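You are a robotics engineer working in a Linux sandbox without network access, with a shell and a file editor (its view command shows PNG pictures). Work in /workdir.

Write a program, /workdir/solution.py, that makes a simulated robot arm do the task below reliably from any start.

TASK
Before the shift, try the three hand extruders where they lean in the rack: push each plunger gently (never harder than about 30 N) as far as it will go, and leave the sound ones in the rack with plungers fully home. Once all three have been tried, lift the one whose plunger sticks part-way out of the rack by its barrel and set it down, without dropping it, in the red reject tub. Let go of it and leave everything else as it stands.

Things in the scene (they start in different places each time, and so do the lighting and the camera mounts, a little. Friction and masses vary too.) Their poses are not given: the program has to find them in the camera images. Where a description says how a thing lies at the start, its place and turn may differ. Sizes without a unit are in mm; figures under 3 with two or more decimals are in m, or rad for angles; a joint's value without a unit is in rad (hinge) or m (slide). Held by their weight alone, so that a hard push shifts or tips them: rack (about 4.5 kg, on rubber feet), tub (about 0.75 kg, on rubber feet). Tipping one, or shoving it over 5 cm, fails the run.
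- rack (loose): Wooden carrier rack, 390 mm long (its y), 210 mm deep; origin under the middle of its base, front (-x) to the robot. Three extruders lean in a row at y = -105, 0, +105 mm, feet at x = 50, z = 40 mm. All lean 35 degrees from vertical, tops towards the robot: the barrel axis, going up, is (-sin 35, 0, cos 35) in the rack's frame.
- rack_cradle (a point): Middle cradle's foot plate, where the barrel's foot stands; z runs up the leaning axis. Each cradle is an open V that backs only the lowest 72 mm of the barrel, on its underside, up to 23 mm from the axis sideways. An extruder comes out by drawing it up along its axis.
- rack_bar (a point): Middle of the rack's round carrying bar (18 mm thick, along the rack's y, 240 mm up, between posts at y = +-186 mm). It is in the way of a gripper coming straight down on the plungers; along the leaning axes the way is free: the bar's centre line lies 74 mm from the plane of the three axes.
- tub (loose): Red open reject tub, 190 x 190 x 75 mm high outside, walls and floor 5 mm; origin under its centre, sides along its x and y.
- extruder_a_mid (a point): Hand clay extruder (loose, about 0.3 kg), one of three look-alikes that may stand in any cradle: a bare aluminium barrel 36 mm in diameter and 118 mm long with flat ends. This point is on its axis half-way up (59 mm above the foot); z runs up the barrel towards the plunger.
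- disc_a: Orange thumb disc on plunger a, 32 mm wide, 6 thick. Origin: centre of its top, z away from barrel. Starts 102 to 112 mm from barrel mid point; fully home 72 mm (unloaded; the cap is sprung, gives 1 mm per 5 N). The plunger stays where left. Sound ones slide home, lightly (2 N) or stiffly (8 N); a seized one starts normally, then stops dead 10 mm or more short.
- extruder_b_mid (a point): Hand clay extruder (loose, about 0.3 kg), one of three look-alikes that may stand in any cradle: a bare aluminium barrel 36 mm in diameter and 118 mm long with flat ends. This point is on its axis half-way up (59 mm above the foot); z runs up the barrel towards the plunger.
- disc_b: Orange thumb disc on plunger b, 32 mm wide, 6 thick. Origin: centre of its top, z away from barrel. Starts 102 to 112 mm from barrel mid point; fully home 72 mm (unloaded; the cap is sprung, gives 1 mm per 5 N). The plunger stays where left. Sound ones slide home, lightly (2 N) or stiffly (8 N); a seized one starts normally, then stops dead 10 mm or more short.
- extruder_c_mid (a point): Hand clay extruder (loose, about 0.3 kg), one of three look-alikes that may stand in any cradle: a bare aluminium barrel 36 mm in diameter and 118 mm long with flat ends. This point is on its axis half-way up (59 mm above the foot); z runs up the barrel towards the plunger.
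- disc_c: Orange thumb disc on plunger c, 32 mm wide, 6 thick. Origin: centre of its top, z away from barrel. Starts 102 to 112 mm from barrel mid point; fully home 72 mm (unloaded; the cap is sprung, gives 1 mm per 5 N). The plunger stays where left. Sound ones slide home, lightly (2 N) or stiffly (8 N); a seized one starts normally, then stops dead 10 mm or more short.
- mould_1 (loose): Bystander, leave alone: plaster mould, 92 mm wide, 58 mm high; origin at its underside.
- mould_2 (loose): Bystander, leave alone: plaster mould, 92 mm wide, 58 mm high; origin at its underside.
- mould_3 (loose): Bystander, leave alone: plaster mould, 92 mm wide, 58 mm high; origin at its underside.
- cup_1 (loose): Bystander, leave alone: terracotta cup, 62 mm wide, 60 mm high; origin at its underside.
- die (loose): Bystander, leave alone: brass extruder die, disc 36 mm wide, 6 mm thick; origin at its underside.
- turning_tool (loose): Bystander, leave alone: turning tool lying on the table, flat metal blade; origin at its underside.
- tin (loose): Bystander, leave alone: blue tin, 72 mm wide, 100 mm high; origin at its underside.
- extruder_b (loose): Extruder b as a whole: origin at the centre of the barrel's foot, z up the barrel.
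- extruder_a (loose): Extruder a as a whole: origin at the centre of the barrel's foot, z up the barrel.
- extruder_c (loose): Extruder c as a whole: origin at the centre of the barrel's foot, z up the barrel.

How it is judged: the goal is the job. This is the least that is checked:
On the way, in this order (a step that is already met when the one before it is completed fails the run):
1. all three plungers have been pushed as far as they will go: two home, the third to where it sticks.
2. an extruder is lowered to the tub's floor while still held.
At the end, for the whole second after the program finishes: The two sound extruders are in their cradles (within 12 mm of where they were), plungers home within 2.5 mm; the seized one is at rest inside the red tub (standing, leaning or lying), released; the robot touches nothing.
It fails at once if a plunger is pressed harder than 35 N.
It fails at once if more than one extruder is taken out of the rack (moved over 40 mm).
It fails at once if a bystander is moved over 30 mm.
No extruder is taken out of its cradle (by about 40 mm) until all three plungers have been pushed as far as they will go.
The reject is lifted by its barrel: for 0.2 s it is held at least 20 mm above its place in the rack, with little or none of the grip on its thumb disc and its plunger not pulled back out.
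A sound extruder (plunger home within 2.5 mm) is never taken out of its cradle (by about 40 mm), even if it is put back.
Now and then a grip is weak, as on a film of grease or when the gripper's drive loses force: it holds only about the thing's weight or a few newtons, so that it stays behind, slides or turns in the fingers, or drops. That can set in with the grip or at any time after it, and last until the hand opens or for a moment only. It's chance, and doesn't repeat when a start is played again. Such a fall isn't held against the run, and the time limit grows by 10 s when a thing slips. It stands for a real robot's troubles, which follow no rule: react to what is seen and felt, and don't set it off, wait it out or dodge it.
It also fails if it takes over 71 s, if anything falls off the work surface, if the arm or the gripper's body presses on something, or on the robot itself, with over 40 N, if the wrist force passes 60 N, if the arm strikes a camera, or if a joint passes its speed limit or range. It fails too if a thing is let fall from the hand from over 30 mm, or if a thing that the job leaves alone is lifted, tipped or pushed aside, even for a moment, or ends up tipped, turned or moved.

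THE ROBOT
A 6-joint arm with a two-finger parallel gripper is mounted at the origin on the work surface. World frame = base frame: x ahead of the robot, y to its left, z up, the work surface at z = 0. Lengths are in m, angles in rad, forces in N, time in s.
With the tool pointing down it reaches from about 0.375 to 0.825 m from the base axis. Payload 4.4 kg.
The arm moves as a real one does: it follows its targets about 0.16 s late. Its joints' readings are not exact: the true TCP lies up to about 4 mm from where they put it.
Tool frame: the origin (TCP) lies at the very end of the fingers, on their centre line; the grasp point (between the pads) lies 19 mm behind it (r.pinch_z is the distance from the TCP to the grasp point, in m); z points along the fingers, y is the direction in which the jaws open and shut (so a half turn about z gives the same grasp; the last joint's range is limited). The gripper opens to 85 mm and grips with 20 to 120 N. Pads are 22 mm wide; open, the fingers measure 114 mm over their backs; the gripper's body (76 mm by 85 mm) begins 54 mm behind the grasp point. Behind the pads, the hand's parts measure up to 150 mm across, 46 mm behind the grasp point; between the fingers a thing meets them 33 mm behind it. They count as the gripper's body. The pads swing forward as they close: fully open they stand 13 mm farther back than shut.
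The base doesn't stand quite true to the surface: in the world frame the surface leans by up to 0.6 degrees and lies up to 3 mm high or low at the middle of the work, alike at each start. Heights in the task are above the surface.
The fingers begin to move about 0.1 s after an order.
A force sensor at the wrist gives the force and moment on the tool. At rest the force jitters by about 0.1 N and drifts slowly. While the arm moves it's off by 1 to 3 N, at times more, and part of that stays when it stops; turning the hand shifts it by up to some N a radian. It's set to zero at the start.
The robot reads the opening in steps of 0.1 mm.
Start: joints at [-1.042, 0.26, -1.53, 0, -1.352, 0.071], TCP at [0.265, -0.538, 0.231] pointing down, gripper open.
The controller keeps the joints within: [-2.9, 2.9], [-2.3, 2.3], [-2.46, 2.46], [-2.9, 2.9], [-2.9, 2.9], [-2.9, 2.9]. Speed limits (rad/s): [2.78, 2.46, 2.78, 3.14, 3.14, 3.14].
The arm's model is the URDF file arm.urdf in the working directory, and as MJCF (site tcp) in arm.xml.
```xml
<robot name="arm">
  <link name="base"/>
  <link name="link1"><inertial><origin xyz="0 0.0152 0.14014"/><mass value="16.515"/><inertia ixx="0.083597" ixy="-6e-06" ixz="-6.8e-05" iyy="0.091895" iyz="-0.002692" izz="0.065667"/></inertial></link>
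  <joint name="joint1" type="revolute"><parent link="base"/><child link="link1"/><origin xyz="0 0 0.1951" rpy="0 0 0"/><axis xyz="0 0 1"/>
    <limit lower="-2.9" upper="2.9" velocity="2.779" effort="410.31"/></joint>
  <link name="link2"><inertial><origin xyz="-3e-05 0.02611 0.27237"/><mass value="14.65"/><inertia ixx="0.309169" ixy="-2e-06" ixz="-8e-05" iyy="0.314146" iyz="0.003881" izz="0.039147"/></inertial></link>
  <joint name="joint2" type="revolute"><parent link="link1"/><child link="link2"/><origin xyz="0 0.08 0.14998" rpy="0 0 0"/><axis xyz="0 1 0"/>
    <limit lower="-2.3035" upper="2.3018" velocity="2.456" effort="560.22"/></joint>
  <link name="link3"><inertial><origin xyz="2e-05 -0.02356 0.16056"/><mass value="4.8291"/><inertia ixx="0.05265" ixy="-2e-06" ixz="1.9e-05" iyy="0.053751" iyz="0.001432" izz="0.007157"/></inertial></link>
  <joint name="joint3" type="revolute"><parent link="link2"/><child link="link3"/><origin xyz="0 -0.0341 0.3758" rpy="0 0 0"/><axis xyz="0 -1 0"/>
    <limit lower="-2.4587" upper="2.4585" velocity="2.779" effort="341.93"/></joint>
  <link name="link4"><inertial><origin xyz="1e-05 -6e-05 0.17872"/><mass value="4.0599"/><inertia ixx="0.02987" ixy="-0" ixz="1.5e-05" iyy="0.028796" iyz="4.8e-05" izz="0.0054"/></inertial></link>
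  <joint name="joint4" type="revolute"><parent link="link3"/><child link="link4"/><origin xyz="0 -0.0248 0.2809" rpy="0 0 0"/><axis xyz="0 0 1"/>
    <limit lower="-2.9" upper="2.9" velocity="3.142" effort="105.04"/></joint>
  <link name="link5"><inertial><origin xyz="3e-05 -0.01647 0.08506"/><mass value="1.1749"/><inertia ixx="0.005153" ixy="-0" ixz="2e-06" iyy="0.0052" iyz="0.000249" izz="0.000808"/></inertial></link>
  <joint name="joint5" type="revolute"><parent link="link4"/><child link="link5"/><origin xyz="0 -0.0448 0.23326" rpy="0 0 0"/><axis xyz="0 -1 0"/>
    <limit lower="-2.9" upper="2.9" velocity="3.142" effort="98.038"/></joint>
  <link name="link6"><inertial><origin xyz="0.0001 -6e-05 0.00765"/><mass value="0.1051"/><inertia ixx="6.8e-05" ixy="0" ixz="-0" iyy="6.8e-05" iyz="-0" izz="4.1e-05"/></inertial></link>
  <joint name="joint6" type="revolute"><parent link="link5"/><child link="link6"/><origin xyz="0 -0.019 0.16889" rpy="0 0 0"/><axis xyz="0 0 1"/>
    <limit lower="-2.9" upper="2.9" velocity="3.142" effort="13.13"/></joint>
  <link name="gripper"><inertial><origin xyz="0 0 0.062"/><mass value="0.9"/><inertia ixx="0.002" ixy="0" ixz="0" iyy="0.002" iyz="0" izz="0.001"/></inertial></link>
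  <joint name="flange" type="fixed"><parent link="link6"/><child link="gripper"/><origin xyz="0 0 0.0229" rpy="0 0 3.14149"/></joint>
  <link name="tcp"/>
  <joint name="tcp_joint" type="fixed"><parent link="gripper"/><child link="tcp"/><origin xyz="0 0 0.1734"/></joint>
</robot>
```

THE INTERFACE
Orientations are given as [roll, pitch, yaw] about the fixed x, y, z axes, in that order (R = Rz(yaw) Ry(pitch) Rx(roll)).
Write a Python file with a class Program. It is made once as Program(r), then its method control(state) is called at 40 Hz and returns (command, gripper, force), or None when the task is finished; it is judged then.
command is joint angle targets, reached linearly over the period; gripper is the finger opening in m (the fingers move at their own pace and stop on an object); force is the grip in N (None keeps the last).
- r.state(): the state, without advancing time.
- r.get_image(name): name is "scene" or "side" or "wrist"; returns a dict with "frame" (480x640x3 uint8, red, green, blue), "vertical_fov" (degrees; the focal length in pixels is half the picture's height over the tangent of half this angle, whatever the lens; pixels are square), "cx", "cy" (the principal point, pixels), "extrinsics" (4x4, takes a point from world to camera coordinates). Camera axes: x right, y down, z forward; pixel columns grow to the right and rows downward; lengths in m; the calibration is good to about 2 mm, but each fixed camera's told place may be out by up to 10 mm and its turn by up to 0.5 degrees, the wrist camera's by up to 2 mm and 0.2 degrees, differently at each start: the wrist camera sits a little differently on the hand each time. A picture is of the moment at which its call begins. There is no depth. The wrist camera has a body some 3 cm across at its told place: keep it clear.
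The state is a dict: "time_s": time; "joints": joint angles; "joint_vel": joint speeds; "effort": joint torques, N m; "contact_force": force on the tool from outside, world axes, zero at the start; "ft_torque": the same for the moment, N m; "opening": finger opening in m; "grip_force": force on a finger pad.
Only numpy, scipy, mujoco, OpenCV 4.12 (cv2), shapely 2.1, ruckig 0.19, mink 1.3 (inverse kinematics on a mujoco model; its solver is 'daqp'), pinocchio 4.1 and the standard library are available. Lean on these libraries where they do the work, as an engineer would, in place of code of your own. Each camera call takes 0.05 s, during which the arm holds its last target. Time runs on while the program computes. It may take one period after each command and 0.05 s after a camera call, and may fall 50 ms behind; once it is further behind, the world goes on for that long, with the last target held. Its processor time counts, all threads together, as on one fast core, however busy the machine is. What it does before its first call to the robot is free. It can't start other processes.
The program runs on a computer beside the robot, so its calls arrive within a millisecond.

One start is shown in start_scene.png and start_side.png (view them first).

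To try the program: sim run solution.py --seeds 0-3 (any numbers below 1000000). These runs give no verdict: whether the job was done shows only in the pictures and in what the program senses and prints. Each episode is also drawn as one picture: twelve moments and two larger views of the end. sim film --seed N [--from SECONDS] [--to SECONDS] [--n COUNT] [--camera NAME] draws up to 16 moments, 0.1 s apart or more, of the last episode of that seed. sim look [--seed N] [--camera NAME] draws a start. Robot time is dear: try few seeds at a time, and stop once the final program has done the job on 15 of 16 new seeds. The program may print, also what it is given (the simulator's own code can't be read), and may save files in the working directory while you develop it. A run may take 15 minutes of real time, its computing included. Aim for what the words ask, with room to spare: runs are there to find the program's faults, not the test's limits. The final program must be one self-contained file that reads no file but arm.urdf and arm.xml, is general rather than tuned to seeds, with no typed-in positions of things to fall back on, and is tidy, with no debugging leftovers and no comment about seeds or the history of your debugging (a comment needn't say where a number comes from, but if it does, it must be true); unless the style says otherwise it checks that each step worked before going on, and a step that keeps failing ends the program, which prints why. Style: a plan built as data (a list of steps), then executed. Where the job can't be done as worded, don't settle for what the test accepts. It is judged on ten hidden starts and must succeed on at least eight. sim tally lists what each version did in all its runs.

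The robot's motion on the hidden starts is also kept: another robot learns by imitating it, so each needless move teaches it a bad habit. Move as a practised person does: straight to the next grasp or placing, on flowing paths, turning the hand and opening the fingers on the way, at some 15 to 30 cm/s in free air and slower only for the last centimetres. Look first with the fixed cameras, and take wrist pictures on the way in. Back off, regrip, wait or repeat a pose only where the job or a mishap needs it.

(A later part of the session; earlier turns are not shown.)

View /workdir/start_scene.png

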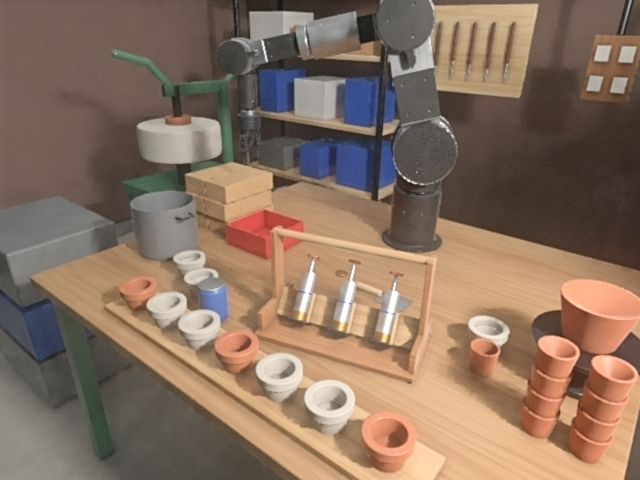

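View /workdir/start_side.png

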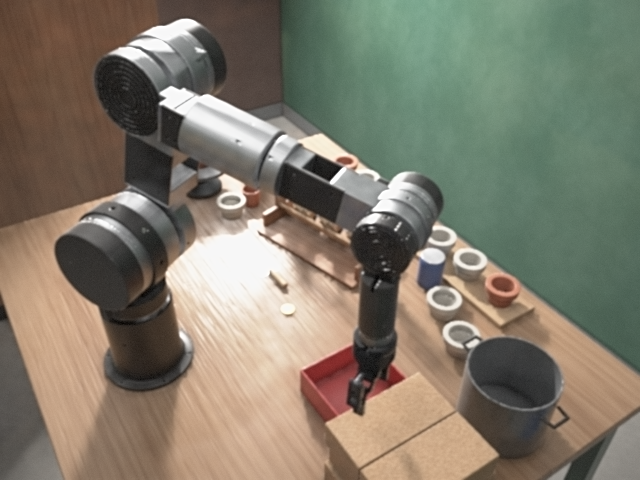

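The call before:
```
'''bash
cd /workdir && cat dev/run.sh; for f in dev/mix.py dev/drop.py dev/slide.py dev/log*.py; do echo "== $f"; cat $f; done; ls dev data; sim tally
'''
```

```text
#!/bin/bash
cd /workdir; cat solution.py dev/logwrap.py $2 > dev/logged.py; sim run dev/logged.py --seeds $1 | python dev/ren.py r 1
== dev/mix.py

_P2=Program
class Program(_P2):
    """dev only: chosen faults by run, made by loosening the jaws"""
    def hook(s,st,c):
        if s.step=='draw_out' and not hasattr(s,'_t0'):
            g=np.random.default_rng(int(s.tub.origin[0]*1e6));s._mode=MODES[int(g.integers(len(MODES)))];s._t0=st['time_s'];s._g=g;s._n=0;s._u=g.uniform();print('mode',s._mode)
        if not hasattr(s,'_t0'): return c
        t=st['time_s']-s._t0
        if s._mode=='behind':      # jaws just off the barrel until they have passed its top, then they catch the disc
            if t<.38+.12*s._u: return c[0],.0375,c[2]
        if s._mode=='late':        # let go during the lowering
            if s._n==0 and s.step=='carry' and s.hand.actual[2]<.185+.02*s._u and s.rack.local(s.hand.actual[:3])[1]<-.25: s._n=1
            if 0<s._n<8: s._n+=1; return c[0],.04,c[2]
        if s._mode=='creep':       # several small slides, until only the disc is held
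            if t>.9+s._u and s._n<40 and st['opening']>.033:
                s._n+=1
                if s._n%7<2: return c[0],.0365,c[2]
        return c
MODES=['behind','late','creep']
== dev/drop.py

_P2=Program
class Program(_P2):
    """dev only: open the jaws once, a random time after the lift starts"""
    def hook(s,st,c):
        if s.step=='draw_out' and not hasattr(s,'_t0'):
            s._t0=st['time_s']+np.random.default_rng(int(s.tub.origin[0]*1e6)).uniform(LO,HI); print('inject at +%.2f'%(s._t0-st['time_s']))
        if hasattr(s,'_t0') and s._t0<st['time_s']<s._t0+DUR: return c[0],OPEN,c[2]
        return c
LO,HI,DUR,OPEN=.1,2.7,.25,.042
== dev/slide.py

_P2=Program
class Program(_P2):
    """dev only: loosen the jaws for an instant so that the barrel slides or turns"""
    def hook(s,st,c):
        if s.step=='draw_out' and not hasattr(s,'_t0'):
            g=np.random.default_rng(int(s.tub.origin[0]*1e6));s._t0=st['time_s']+g.uniform(.2,2.2);s._n=int(g.integers(1,4)); print('inject at +%.2f for %d'%(s._t0-st['time_s'],s._n))
        if hasattr(s,'_t0') and s._t0<st['time_s'] and s._n>0:
            s._n-=1; return c[0],.0365,c[2]
        return c
== dev/logged.py
"""Try three hand extruders in their rack and put the seized one in the red tub.

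The job is a list of steps (PLAN). Each step checks its own result and raises Mishap if it went wrong; the steps
that put it right are then run in its place.

A pose of the hand is [x, y, z, roll, pitch, yaw], with roll = pitch = 0 for fingers pointing straight down.
"Along" is a distance up an extruder's axis from its foot.
"""
from collections import Counter
from dataclasses import dataclass
from functools import cached_property
from itertools import product

import cv2
import mink
import mujoco
import numpy as np
from ruckig import InputParameter, Ruckig, Trajectory
from scipy.ndimage import gaussian_filter1d
from scipy.optimize import least_squares, minimize
from scipy.spatial.transform import Rotation
from shapely import MultiPoint

DT = 0.025
EXPOSURE = 0.03                     # the longest that is allowed for
X, Y, Z = np.eye(3)

# The rack, in its own frame.
LEAN = np.radians(35)
RACK_UP = np.array([-np.sin(LEAN), 0, np.cos(LEAN)])
RACK_BACK = np.array([np.cos(LEAN), 0, np.sin(LEAN)])
RACK_FEET = np.array([[0.05, y, 0.04] for y in (-0.105, 0.0, 0.105)])
POST_Y = 0.186
LANE_X = -0.11                      # a line in front of the rack that is clear of its discs and posts

# An extruder and the tub.
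BARREL_R, BARREL_LEN = 0.018, 0.118
BRASS_AT, RING_AT = 0.0105, 0.067   # middles of the brass foot and of the blue ring
DISC_R, DISC_THICK = 0.0154, 0.006  # the radius is that of the flat top as it shows in pictures
DISC_HOME, DISC_START, DISC_OUT = 0.131, 0.166, 0.175
CAP_STIFFNESS = 5000.0
TUB_HALF, TUB_HEIGHT, TUB_WALL = 0.095, 0.075, 0.005

# The arm and the hand.
ELBOW_LIMIT, ELBOW_STRETCHED = 2.435, 0.4
JOINT_SPEED = 2.0
PAD_HALF = 0.011
THROAT = 0.049                      # how far a thing may reach in past the fingertips
OVERLAP = 0.022                     # length of barrel between the pads, and so the most it can slide
SMALL_SLIDE = 0.009                 # a slide that may leave the opening unchanged
PIVOT = -OVERLAP / 2 * Z
JAWS_OPEN, JAWS_WIDE = 0.056, 0.085
ON_BARREL, ON_ANYTHING = 0.033, 0.004   # least openings that show the barrel, or anything at all, is held
GRIP = 22.0                         # light, so that a barrel which meets something gives way in the fingers

# Movement.
FAST, DRAW, NEAR = 0.27, 0.18, 0.12
PUSH_SPEED, TOUCH_SPEED, LEAST_SPEED = 0.035, 0.012, 0.003
TURN_RADIUS = 0.2                   # a turn of the hand counts as a move along an arc of this radius
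HOVER, HIGH_HOVER = 0.187, 0.212    # fingertips above the discs; from the higher place they hide none of them
DRAW_LENGTH = 0.09
CARRY_HEIGHT = TUB_HEIGHT + 0.015   # of the extruder's underside, at its lowest
ABOVE_RACK = 0.30
WAY_IN = 0.09                       # to a fallen extruder the hand comes straight down, then this far along the fingers
PUSH_CEILING, PUSH_DONE, TOUCH, BUMP = 25.0, 15.0, 4.0, 18.0
TRIES = 3

DELIVER = [("carry",), ("set_down",), ("let_go",), ("check_tub",)]
FROM_RACK = [("single_out",), ("grip_in_rack",), ("draw_out",), *DELIVER]
FROM_FALL = [("find_fallen",), ("grip_fallen",), ("lift_fallen",), *DELIVER]
PLAN = [("survey",), ("try_plunger", 0, HIGH_HOVER), ("try_plunger", 1, HOVER), ("try_plunger", 2, HOVER), *FROM_RACK]


class Mishap(Exception):
    """A step did not work."""


# ---------------------------------------------------------------- geometry

def rot_z(angle):
    return Rotation.from_euler("z", angle).as_matrix()


def unit(vectors):
    return vectors / (np.linalg.norm(vectors, axis=-1, keepdims=True) + 1e-12)


def wrap(angle):
    return (angle + np.pi) % (2 * np.pi) - np.pi


def tool_axes(pose):
    return Rotation.from_euler("xyz", pose[3:] + np.pi * X).as_matrix()


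def make_pose(point, axes):
    """The pose at `point` with these tool axes, its yaw within a half turn of the point's bearing."""
    roll, pitch, yaw = Rotation.from_matrix(axes).as_euler("xyz")
    bearing = np.arctan2(point[1], point[0])
    return np.r_[point, wrap(roll - np.pi), pitch, bearing + wrap(yaw - bearing)]


def shifted(pose, shift):
    return pose + np.r_[shift, 0, 0, 0]


@dataclass
class Frame:
    """A thing standing on the work surface."""
    origin: np.ndarray
    yaw: float

    def world(self, points):
        return points @ rot_z(self.yaw).T + self.origin

    def local(self, points):
        return (points - self.origin) @ rot_z(self.yaw)


class Rack(Frame):
    @property
    def up(self):
        return rot_z(self.yaw) @ RACK_UP

    @property
    def back(self):
        return rot_z(self.yaw) @ RACK_BACK

    def on_axis(self, cradle, along):
        return self.world(RACK_FEET[cradle] + along * RACK_UP)

    def along(self, points):
        return (self.local(points) - RACK_FEET[1]) @ RACK_UP


@dataclass
class Hold:
    """How the extruder sits in the hand, in tool axes. It may hang up to `slack` lower than that unnoticed."""
    foot: np.ndarray
    axis: np.ndarray
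    slack: float

    def turned(self, angle):
        turn = Rotation.from_rotvec(angle * Y)
        return Hold(PIVOT + turn.apply(self.foot - PIVOT), turn.apply(self.axis), self.slack)

    def placed(self, pose):
        axes = tool_axes(pose)
        return pose[:3] + axes @ self.foot, axes @ self.axis

    def pose_for(self, foot, pitch, yaw):
        pose = np.r_[0, 0, 0, 0, pitch, yaw]
        return shifted(pose, foot - tool_axes(pose) @ self.foot)


def resting_pitch(axis):
    """For an extruder with `axis` in tool axes: the hand's pitch to set it down at, and whether it then stands."""
    upright = np.arctan2(-axis[0], -axis[2])
    stands = abs(upright) <= np.pi / 4
    return (upright if stands else upright - np.sign(upright) * np.pi / 2), stands


# ---------------------------------------------------------------- seeing

class View:
    """A picture with its camera's geometry."""

    def __init__(self, shot):
        world_to_camera = np.asarray(shot["extrinsics"])
        self.rgb = cv2.GaussianBlur(shot["frame"], (0, 0), 0.8).astype(np.float32)
        self.R, self.t = world_to_camera[:3, :3], world_to_camera[:3, 3]
        self.focal = self.rgb.shape[0] / 2 / np.tan(np.radians(shot["vertical_fov"]) / 2)
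        self.centre = np.array([shot["cx"], shot["cy"]])
        self.eye = -self.R.T @ self.t

    def project(self, points):
        local = points @ self.R.T + self.t
        return local[..., :2] / np.maximum(local[..., 2:], 1e-3) * self.focal + self.centre

    def hit(self, pixels, point, normal):
        """Where the rays through `pixels` meet a plane."""
        flat = (pixels - self.centre) / self.focal
        rays = np.concatenate([flat, np.ones_like(flat[..., :1])], -1) @ self.R
        return self.eye + rays * (((point - self.eye) @ normal) / (rays @ normal))[..., None]

    def colours(self, points):
        return sample(self.rgb, self.project(points))

    @cached_property
    def cool(self):
        """About 0 on wood and brass, 1 on bare aluminium and more on blue."""
        r, _, b = cv2.split(self.rgb + 8)
        return np.clip(1 + 3.5 * (b - r) / (b + r), -0.4, 2.0)

    @cached_property
    def yellow(self):
        """Higher on brass than on wood, orange or red."""
        r, g, b = cv2.split(self.rgb + 8)
        return 8 * (2 * g - r - b) / (r + g + b)

    @cached_property
    def red(self):
        r, g, b = cv2.split(self.rgb)
        return (r - g > 0.3 * r) & (g - b < 0.2 * (r - g)) & (r > 22)

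    @cached_property
    def edges(self):
        return edge_field(self.rgb, 20)


def sample(image, pixels):
    """The image's values at a 2-D array of pixel positions."""
    return cv2.remap(image, pixels.astype(np.float32), None, cv2.INTER_LINEAR, borderMode=cv2.BORDER_REPLICATE)


def edge_field(rgb, noise):
    """Per pixel, cosine and sine of twice the direction in which the colour changes, faded where it is faint."""
    dx, dy = cv2.Sobel(rgb, -1, 1, 0, scale=0.125), cv2.Sobel(rgb, -1, 0, 1, scale=0.125)
    xx, yy, xy = (cv2.transform(term, np.ones((1, 3))) for term in (dx * dx, dy * dy, dx * dy))
    total = xx + yy + noise
    return cv2.merge([(xx - yy) / total, 2 * xy / total])


def polish(cost, starts, steps):
    """The lowest local minimum of `cost` reached from any of `starts`."""
    simplex = np.vstack([np.zeros(len(steps)), np.diag(steps)])
    return min((minimize(cost, start, method="Nelder-Mead",
                         options=dict(initial_simplex=start + simplex, xatol=1e-3, fatol=2e-3)) for start in starts),
               key=lambda fit: fit.fun)


def barrel_pattern():
    """Points (along, sideways, towards the camera) on and round a barrel, and weights for View.cool there."""
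    def skin(*alongs):
        return [(s, w, np.sqrt(BARREL_R ** 2 - w ** 2)) for s in alongs for w in (-0.011, 0, 0.011)]

    beside = [(s, w, 0) for s in (0.03, 0.055, 0.085, 0.11) for w in (-0.027, 0.027)]
    beyond = [(0.128, w, 0.012) for w in (-0.014, 0.014)]
    groups = [(skin(0.029, 0.043, 0.092, 0.108), 1.0), (beside + beyond, -0.7), (skin(BRASS_AT), -0.3),
              (skin(RING_AT), 0.7), (skin(RING_AT - 0.011, RING_AT + 0.011), -0.7)]
    return (np.vstack([points for points, _ in groups]),
            np.concatenate([[weight / len(points)] * len(points) for points, weight in groups]))


def find_rack(view):
    """Search the arm's working area for the row of three leaning barrels."""
    pattern, weights = barrel_pattern()
    weights = np.tile(weights, 3) / 3

    def score(image, places, yaw):
        origins, turn = np.c_[places, np.zeros(len(places))], rot_z(yaw)
        up = turn @ RACK_UP
        side = unit(np.cross(up, view.eye - origins.mean(0)))
        points = (RACK_FEET @ turn.T)[:, None] + pattern @ [up, side, np.cross(side, up)]
        return sample(image, view.project(origins[:, None] + points.reshape(-1, 3))) @ weights

    cool = np.minimum(view.cool, 1.4)
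    soft = cv2.GaussianBlur(cool, (0, 0), 1.5)
    grid = np.mgrid[0.38:0.84:0.012, -0.25:0.4:0.012].reshape(2, -1).T
    coarse = []
    for yaw in np.radians(np.arange(-42, 43, 7)):
        scores = score(soft, grid, yaw)
        coarse.append((scores.max(), *grid[scores.argmax()], yaw))
    best = polish(lambda x: -score(cool, x[None, :2], x[2])[0], np.array(sorted(coarse))[-3:, 1:], [0.006, 0.006, 0.05])
    if -best.fun < 0.4:
        raise Mishap("the rack is not to be seen")
    return Rack(np.r_[best.x[:2], 0.0], best.x[2])


def find_tub(views, earlier=None):
    """The tub whose outline best covers the red in each view, part of it being hidden; None if there is none."""
    seen = []
    for view in views:
        mask = cv2.morphologyEx(view.red.astype(np.uint8), cv2.MORPH_OPEN, np.ones((3, 3)))
        _, labels, stats, middles = cv2.connectedComponentsWithStats(mask)
        places = view.hit(middles, Z * TUB_HEIGHT / 2, Z)
        areas = stats[:, cv2.CC_STAT_AREA] * (np.linalg.norm(places[:, :2], axis=1) < 0.9)
        areas[0] = 0
        if areas.max() > 200:
            place = places[areas.argmax()]
            parts = (areas > 0.01 * areas.max()) & (np.linalg.norm(places - place, axis=1) < 2 * TUB_HALF)
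            hull = cv2.convexHull(cv2.findNonZero(parts[labels].astype(np.uint8)))[:, 0]
            seen.append((view, MultiPoint(hull).convex_hull.buffer(1.0, 1), place))
    if not seen:
        return None
    box = np.array(list(product((-TUB_HALF, TUB_HALF), (-TUB_HALF, TUB_HALF), (0, TUB_HEIGHT))))

    def misfit(x):
        corners = Frame(np.r_[x[:2], 0.0], x[2]).world(box)
        uncovered = [red.difference(MultiPoint(view.project(corners)).convex_hull).area / red.area
                     for view, red, _ in seen]
        moved = np.linalg.norm((x - starts[0]) * [1, 1, TUB_HALF]) if earlier else 0.0
        return np.mean(np.sqrt(uncovered)) + 1.5 * moved

    middle = np.mean([place[:2] for _, _, place in seen], axis=0)
    starts = [np.r_[earlier.origin[:2], earlier.yaw]] if earlier else [np.r_[middle, yaw] for yaw in (0, np.pi / 4)]
    best = polish(misfit, starts, [0.015, 0.015, 0.2])
    return Frame(np.r_[best.x[:2], 0.0], best.x[2]) if best.fun < 0.45 else None


def find_disc(view, guess, up, reach, velocity=np.zeros(3)):
    """The centre of a thumb disc's top within `reach` of `guess`, or None. Its apparent size gives the distance.

    `velocity` is the camera's, relative to the disc.
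    """
    first = unit(np.cross(up, view.R[0]))
    plane = np.array([first, np.cross(up, first)])

    # Redraw the disc's plane at 1 mm a pixel and look for a warm-coloured patch with a round edge.
    rim = 20
    ticks = np.arange(-rim - round(reach * 1000), rim + round(reach * 1000) + 1) * 0.001
    flat = view.colours(guess + np.stack(np.meshgrid(ticks, ticks), -1) @ plane)
< truncated lines 359-1056 >
...s(turn):.0f} degrees in the fingers; setting it upright.")
                self.hold = self.hold.turned(turn)
                hand.stop()
                stroke = hand.head_for(self.way_to_tub(), DRAW)
        yield from hand.follow(stroke, left=0.03)

        # A barrel that has slid far towards the fingertips changes the opening; if that is as it was, go on lower.
        if abs(hand.opening - hand.gripped_at) < 0.00025 and self.hold.slack > SMALL_SLIDE:
            yield from hand.move([shifted(hand.goal, (SMALL_SLIDE - self.hold.slack) * Z)], NEAR)
        print("dopen %.1f" % (1000 * (hand.opening - hand.gripped_at)))
        yield from hand.follow(stroke)

    def set_down(self):
        """Feel for the tub's floor."""
        hand = self.hand

        def gap():
            return underside(*self.hold.placed(hand.goal)) - self.rack.origin[2] - TUB_WALL

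        if (yield from hand.press(-Z, self.feeling_speed(), TOUCH, gap() + 0.02, hand.steady_force)) is None:
            raise Mishap("the tub's floor was not felt")
        print("floor", round(1000 * gap(), 1))
        foot, axis = self.hold.placed(hand.goal)
        self.rest = foot - gap() * Z, axis

    def feeling_speed(self):
        """Held by the sprung disc the extruder meets things softly, held across the barrel hardest."""
        if self.hand.opening < ON_BARREL:
            return PUSH_SPEED
        return TOUCH_SPEED if resting_pitch(self.hold.axis)[1] else 0.6 * TOUCH_SPEED

    def let_go(self):
        """Open the fingers and rise clear of the disc."""
        hand = self.hand
        yield from hand.release(JAWS_OPEN)
        clear = hand.goal
        clear[2] = max(clear[2] + 0.04, self.length + 0.03)
        yield from hand.move([clear], DRAW)

    def in_tub(self, foot, axis):
        ends = self.tub.local(np.array([foot, foot + self.length * axis]))
        return np.abs(ends[:, :2]).max() < TUB_HALF + 0.005 and underside(foot, axis) < 0.02

    def check_tub(self):
        """The extruder must be seen where it was set down."""
        yield from self.hand.pause(0.1)
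        view = yield from self.hand.glance()
        foot, axis = self.rest
        if axis[2] > 0.5:
            seen = any(find_disc(view, foot + along * Z, Z, 0.025) is not None for along in (self.length, DISC_START))
        else:
            seen = refine_extruder([view], foot, axis, self.length)[0] > ExtruderFit.GOOD
        if not seen:
            raise Mishap("the extruder is not seen where it was set down")

    # ------------------------------------------------------------ putting things right

    def stand_off(self, cradle):
        """Go to where the wrist camera has a free view of a cradle."""
        if self.hand.opening > ON_ANYTHING:
            yield from self.hand.release(JAWS_OPEN)
        if self.discs:
            yield from self.back_off(HIGH_HOVER, left=lambda rise: rise / 3)
        above = self.rack_pose(cradle, HIGH_HOVER)
        yield from self.hand.move([*self.round_the_post(self.hand.goal, above), above], DRAW)
        yield from self.hand.pause(0.2)

    def take_stock(self):
        """After a slip or a knock, choose how to go on from where the hand is and what it still holds."""
        hand = self.hand
        shut = hand.jaws == 0.0
        yield from hand.pause(0.4, until=lambda: not shut or hand.opening < ON_ANYTHING)
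        holding = shut and hand.opening > ON_ANYTHING
        if self.grasp is not None:
            off_axis = np.linalg.norm(np.cross((hand.goal - self.grasp)[:3], self.rack.up))
            if off_axis < 0.015 or not self.hold:
                return [("put_back",)] * (holding and self.hold is not None) + [("stand_off", self.reject), ("look_in_cradle",)]
        if not holding or not self.hold:
            return FROM_FALL

        # Still held, though perhaps only by the disc: go on, with room for a plunger that has been pulled out.
        hand.least_opening = min(hand.opening - 0.002, ON_BARREL)
        if hand.opening < ON_BARREL:
            self.hold = Hold(-BARREL_LEN * self.hold.axis, self.hold.axis, DISC_OUT - BARREL_LEN)
        rise = CARRY_HEIGHT + self.hold.slack - underside(*self.hold.placed(hand.goal))
        yield from hand.move([shifted(hand.goal, max(rise, 0.01) * Z)], NEAR, left=0.01)
        return DELIVER

    def put_back(self):
        """Lower what is still held back into its cradle and open the fingers."""
        hand, up, grasp = self.hand, self.rack.up, self.grasp
        rise = (hand.goal[:3] - grasp[:3]) @ up
        yield from hand.move([shifted(grasp, rise * up)], NEAR)
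        yield from hand.press(-up, self.feeling_speed(), PUSH_DONE, rise, hand.steady_force)
        yield from hand.release(JAWS_OPEN)

    def look_in_cradle(self):
        """If the reject is still in its cradle, try its plunger again, as the fingers may have pulled it."""
        self.hold = None
        centre = self.sight_disc((yield from self.hand.glance()), self.reject)
        if centre is None or np.linalg.norm(np.cross(centre - self.stops[self.reject], self.rack.up)) > 0.008:
            return FROM_FALL
        return [("try_plunger", self.reject, HIGH_HOVER), *FROM_RACK]

    def find_fallen(self):
        """Look from above: where it fell, then over the tub and along the front of the rack."""
        hand = self.hand
        self.hold = self.grasp = None
        here = hand.goal
        low = here[2] < self.length + 0.03
        hand.jaws = JAWS_OPEN if low else JAWS_WIDE
        if low:
            yield from hand.move([shifted(here, -0.08 * tool_axes(here)[:, 2])], NEAR, left=0.02)
            hand.jaws = JAWS_WIDE
        sound = np.array([self.rack.on_axis(k, RING_AT) for k in range(3) if k != self.reject])
        front = [self.rack.world(np.array([x, y, 0])) for x, y in ((-0.13, -0.2), (-0.13, 0.1), (0.1, 0.0))]
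        for spot in [hand.goal[:3], self.tub.origin, *front]:
            yield from hand.move([np.r_[spot[:2], ABOVE_RACK, 0, 0, np.arctan2(spot[1], spot[0])]], FAST)
            yield from hand.pause(0.4)
            view = yield from hand.glance()
            found = find_extruder(view, self.length, sound)
            if found is None:
                continue
            self.fallen = view, *found
            print("fallen", found)
            if view.red.mean() > 0.05:
                self.tub = find_tub([view], self.tub) or self.tub
            return [] if self.rest and self.in_tub(*found) else None
        raise Mishap("the fallen extruder is not to be seen")

    def best_grip(self, foot, axis):
        boxes = obstacles(self.rack, self.tub, [k for k in range(3) if k != self.reject])
        for pose, opening in barrel_grips(foot, axis, self.length, boxes, self.hand.goal[5])[:150]:
            if self.hand.arm.reaches(pose) and self.hand.arm.reaches(way_out(pose, ABOVE_RACK)[-1]):
                return pose, opening
        raise Mishap("there is no room to grip the fallen extruder")

    def grip_fallen(self):
        """Come in along the fingers, fix the extruder's pose with a second picture, and grip its barrel."""
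        hand = self.hand
        first, foot, axis = self.fallen
        grasp, _ = self.best_grip(foot, axis)
        hand.jaws = JAWS_OPEN
        yield from hand.move(way_out(grasp, ABOVE_RACK)[::-1], FAST)
        yield from hand.pause(0.25)
        second = yield from hand.glance()
        disc = find_disc(second, foot + self.length * axis, axis, 0.015) if axis[2] > 0.99 else None
        if disc is not None:
            foot = disc - self.length * axis
        else:
            score, foot, axis = refine_extruder([first, second], foot, axis, self.length)
            print("two views", score, foot, axis)
            if score < ExtruderFit.GOOD - 0.1:
                raise Mishap("the fallen extruder is not where it was first seen")
        grasp, hand.jaws = self.best_grip(foot, axis)
        print("grasp", grasp, hand.jaws)
        back = -tool_axes(grasp)[:, 2]
        yield from hand.move([shifted(grasp, 0.08 * back), shifted(grasp, 0.03 * back)], NEAR, left=0.005)
        yield from hand.move([grasp], 0.04)
        yield from hand.pause(0.1)
        yield from self.take_hold(foot, axis)

    def lift_fallen(self):
        """Lift it out the way the hand came in. One that fell flat or upright into the tub is only set down anew."""
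        hand = self.hand
        grasp = hand.goal
        foot, axis = self.hold.placed(grasp)
        if self.in_tub(foot, axis) and not 0.15 < abs(axis[2]) < 0.98:
            yield from hand.move([shifted(grasp, 0.025 * Z)], NEAR)
            yield from hand.move([shifted(grasp, SMALL_SLIDE * Z)], NEAR)
            return DELIVER[1:]
        by_rack = self.rack.local(grasp[:3])[1] > -POST_Y - self.length and not resting_pitch(self.hold.axis)[1]
        rise = (ABOVE_RACK if by_rack else CARRY_HEIGHT + self.hold.slack) - underside(foot, axis)
        yield from hand.move(way_out(grasp, grasp[2] + rise), DRAW, left=0.03)

import pickle as _pk, os as _os
_P=Program
class _R:
    def __init__(s,r,o): s.r=r;s.o=o;s.pinch_z=r.pinch_z
    def state(s): return s.r.state()
    def get_image(s,n):
        im=s.r.get_image(n); s.o._pics.append((n,im,s.o.hand.state,getattr(s.o,'step',None))); return im
class Program(_P):
    def __init__(s,r):
        s._pics=[];s._log=[];s._r=r
        super().__init__(_R(r,s))
    def hook(s,st,c): return c
    def control(s,st):
        try: c=super().control(st)
        except Exception:
            import traceback; traceback.print_exc(); print(traceback.format_exc()); c=None
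        if c is not None: c=s.hook(st,c)
        s._log.append((st,c,getattr(s,'step',None),s.hand.goal))
        if c is None:
            f='/workdir/data/tmp_%d.pkl'%_os.getpid()
            k={a:getattr(s,a,None) for a in('discs','stops','length','reject','pitches')}
            if s.rack: k['rack']=(s.rack.origin,s.rack.yaw);k['tub']=(s.tub.origin,s.tub.yaw)
            _pk.dump(dict(log=s._log,pics=s._pics,**k),open(f,'wb')); print('FILE',f)
        return c

_P2=Program
class Program(_P2):
    """dev only: chosen faults by run, made by loosening the jaws"""
    def hook(s,st,c):
        if s.step=='draw_out' and not hasattr(s,'_t0'):
            g=np.random.default_rng(int(s.tub.origin[0]*1e6));s._mode=MODES[int(g.integers(len(MODES)))];s._t0=st['time_s'];s._g=g;s._n=0;s._u=g.uniform();print('mode',s._mode)
        if not hasattr(s,'_t0'): return c
        t=st['time_s']-s._t0
        if s._mode=='behind':      # jaws just off the barrel until they have passed its top, then they catch the disc
            if t<.38+.12*s._u: return c[0],.0375,c[2]
        if s._mode=='late':        # let go during the lowering
            if s._n==0 and s.step=='carry' and s.hand.actual[2]<.185+.02*s._u and s.rack.local(s.hand.actual[:3])[1]<-.25: s._n=1
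            if 0<s._n<8: s._n+=1; return c[0],.04,c[2]
        if s._mode=='creep':       # several small slides, until only the disc is held
            if t>.9+s._u and s._n<40 and st['opening']>.033:
                s._n+=1
                if s._n%7<2: return c[0],.0365,c[2]
        return c
MODES=['behind','late','creep']
== dev/logwrap.py

import pickle as _pk, os as _os
_P=Program
class _R:
    def __init__(s,r,o): s.r=r;s.o=o;s.pinch_z=r.pinch_z
    def state(s): return s.r.state()
    def get_image(s,n):
        im=s.r.get_image(n); s.o._pics.append((n,im,s.o.hand.state,getattr(s.o,'step',None))); return im
class Program(_P):
    def __init__(s,r):
        s._pics=[];s._log=[];s._r=r
        super().__init__(_R(r,s))
    def hook(s,st,c): return c
    def control(s,st):
        try: c=super().control(st)
        except Exception:
            import traceback; traceback.print_exc(); print(traceback.format_exc()); c=None
        if c is not None: c=s.hook(st,c)
        s._log.append((st,c,getattr(s,'step',None),s.hand.goal))
        if c is None:
            f='/workdir/data/tmp_%d.pkl'%_os.getpid()
            k={a:getattr(s,a,None) for a in('discs','stops','length','reject','pitches')}
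            if s.rack: k['rack']=(s.rack.origin,s.rack.yaw);k['tub']=(s.tub.origin,s.tub.yaw)
            _pk.dump(dict(log=s._log,pics=s._pics,**k),open(f,'wb')); print('FILE',f)
        return c
data:
b1
b2
b3
b4
g_0.pkl
g_1.pkl
g_10.pkl
g_11.pkl
g_12.pkl
g_13.pkl
g_14.pkl
g_15.pkl
g_16.pkl
g_17.pkl
g_18.pkl
g_19.pkl
g_2.pkl
g_20.pkl
g_21.pkl
g_22.pkl
g_23.pkl
g_3.pkl
g_4.pkl
g_5.pkl
g_6.pkl
g_7.pkl
g_8.pkl
g_9.pkl
p_13.pkl
p_14.pkl
p_8.pkl
r_0.pkl
r_1.pkl
r_13.pkl
r_14.pkl
r_2.pkl
r_21.pkl
r_22.pkl
r_3.pkl
r_30.pkl
r_31.pkl
r_32.pkl
r_33.pkl
r_34.pkl
r_35.pkl
r_36.pkl
r_37.pkl
r_4.pkl
r_40.pkl
r_41.pkl
r_42.pkl
r_43.pkl
r_44.pkl
r_45.pkl
r_46.pkl
r_47.pkl
r_48.pkl
r_49.pkl
r_5.pkl
r_50.pkl
r_51.pkl
r_6.pkl
r_60.pkl
r_61.pkl
r_62.pkl
r_63.pkl
r_64.pkl
r_65.pkl
r_66.pkl
r_67.pkl
r_68.pkl
r_69.pkl
r_7.pkl
r_70.pkl
r_81.pkl
r_82.pkl
r_83.pkl
r_85.pkl
r_86.pkl
r_87.pkl
r_88.pkl
racks.pkl

dev:
drop.py
grab.py
kin.py
logged.py
logwrap.py
mix.py
mk.py
per.py
plot.py
probe.py
program.py
ren.py
run.sh
slide.py
slipforce.py
t1.py
t10.py
t11.py
t12.py
t13.py
t14.py
t15.py
t16.py
t2.py
t3.py
t4.py
t5.py
t6.py
t7.py
t8.py
t9.py
v.py
v2.py
v3.py
v4.py
v5.py
v6.py
v_old.py
version 1, dev/grab.py: 2 runs, on seeds 0-1; peak wrist force 0 N, highest fall 0 mm, largest shift of a thing to be left alone 0 mm
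version 2, dev/grab.py: 24 runs, on seeds 0-23; peak wrist force 0 N, highest fall 0 mm, largest shift of a thing to be left alone 0 mm
version 3, dev/probe.py: 3 runs, on seeds 8,13-14; peak wrist force 1 N, highest fall 0 mm, largest shift of a thing to be left alone 0 mm
version 4, dev/logged.py: 3 runs, on seeds 13-14,21; peak wrist force 43 N, highest fall 0 mm, largest shift of a thing to be left alone 0 mm
version 5, dev/logged.py: 8 runs, on seeds 0-7; peak wrist force 77 N, highest fall 73 mm, largest shift of a thing to be left alone 0 mm
version 6, dev/logged.py: 6 runs, on seeds 0-1,4-6,22; peak wrist force 27 N, highest fall 0 mm, largest shift of a thing to be left alone 0 mm
version 7, dev/logged.py: 8 runs, on seeds 30-37; peak wrist force 57 N, highest fall 85 mm, largest shift of a thing to be left alone 18 mm
version 8, dev/logged.py: 4 runs, on seeds 21,30,32-33; peak wrist force 51 N, highest fall 0 mm, largest shift of a thing to be left alone 0 mm
version 9, dev/logged.py: 12 runs, on seeds 40-51; peak wrist force 24 N, highest fall 7 mm, largest shift of a thing to be left alone 0 mm
version 10, dev/logged.py: 8 runs, on seeds 60-67; peak wrist force 45 N, highest fall 85 mm, largest shift of a thing to be left alone 49 mm
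version 11, dev/logged.py: 6 runs, on seeds 61,63,66,68-70; peak wrist force 47 N, highest fall 85 mm, largest shift of a thing to be left alone 12 mm
version 12, dev/logged.py: 9 runs, on seeds 80-88; peak wrist force 68 N, highest fall 55 mm, largest shift of a thing to be left alone 10 mm
The program as it stands hasn't run.
```

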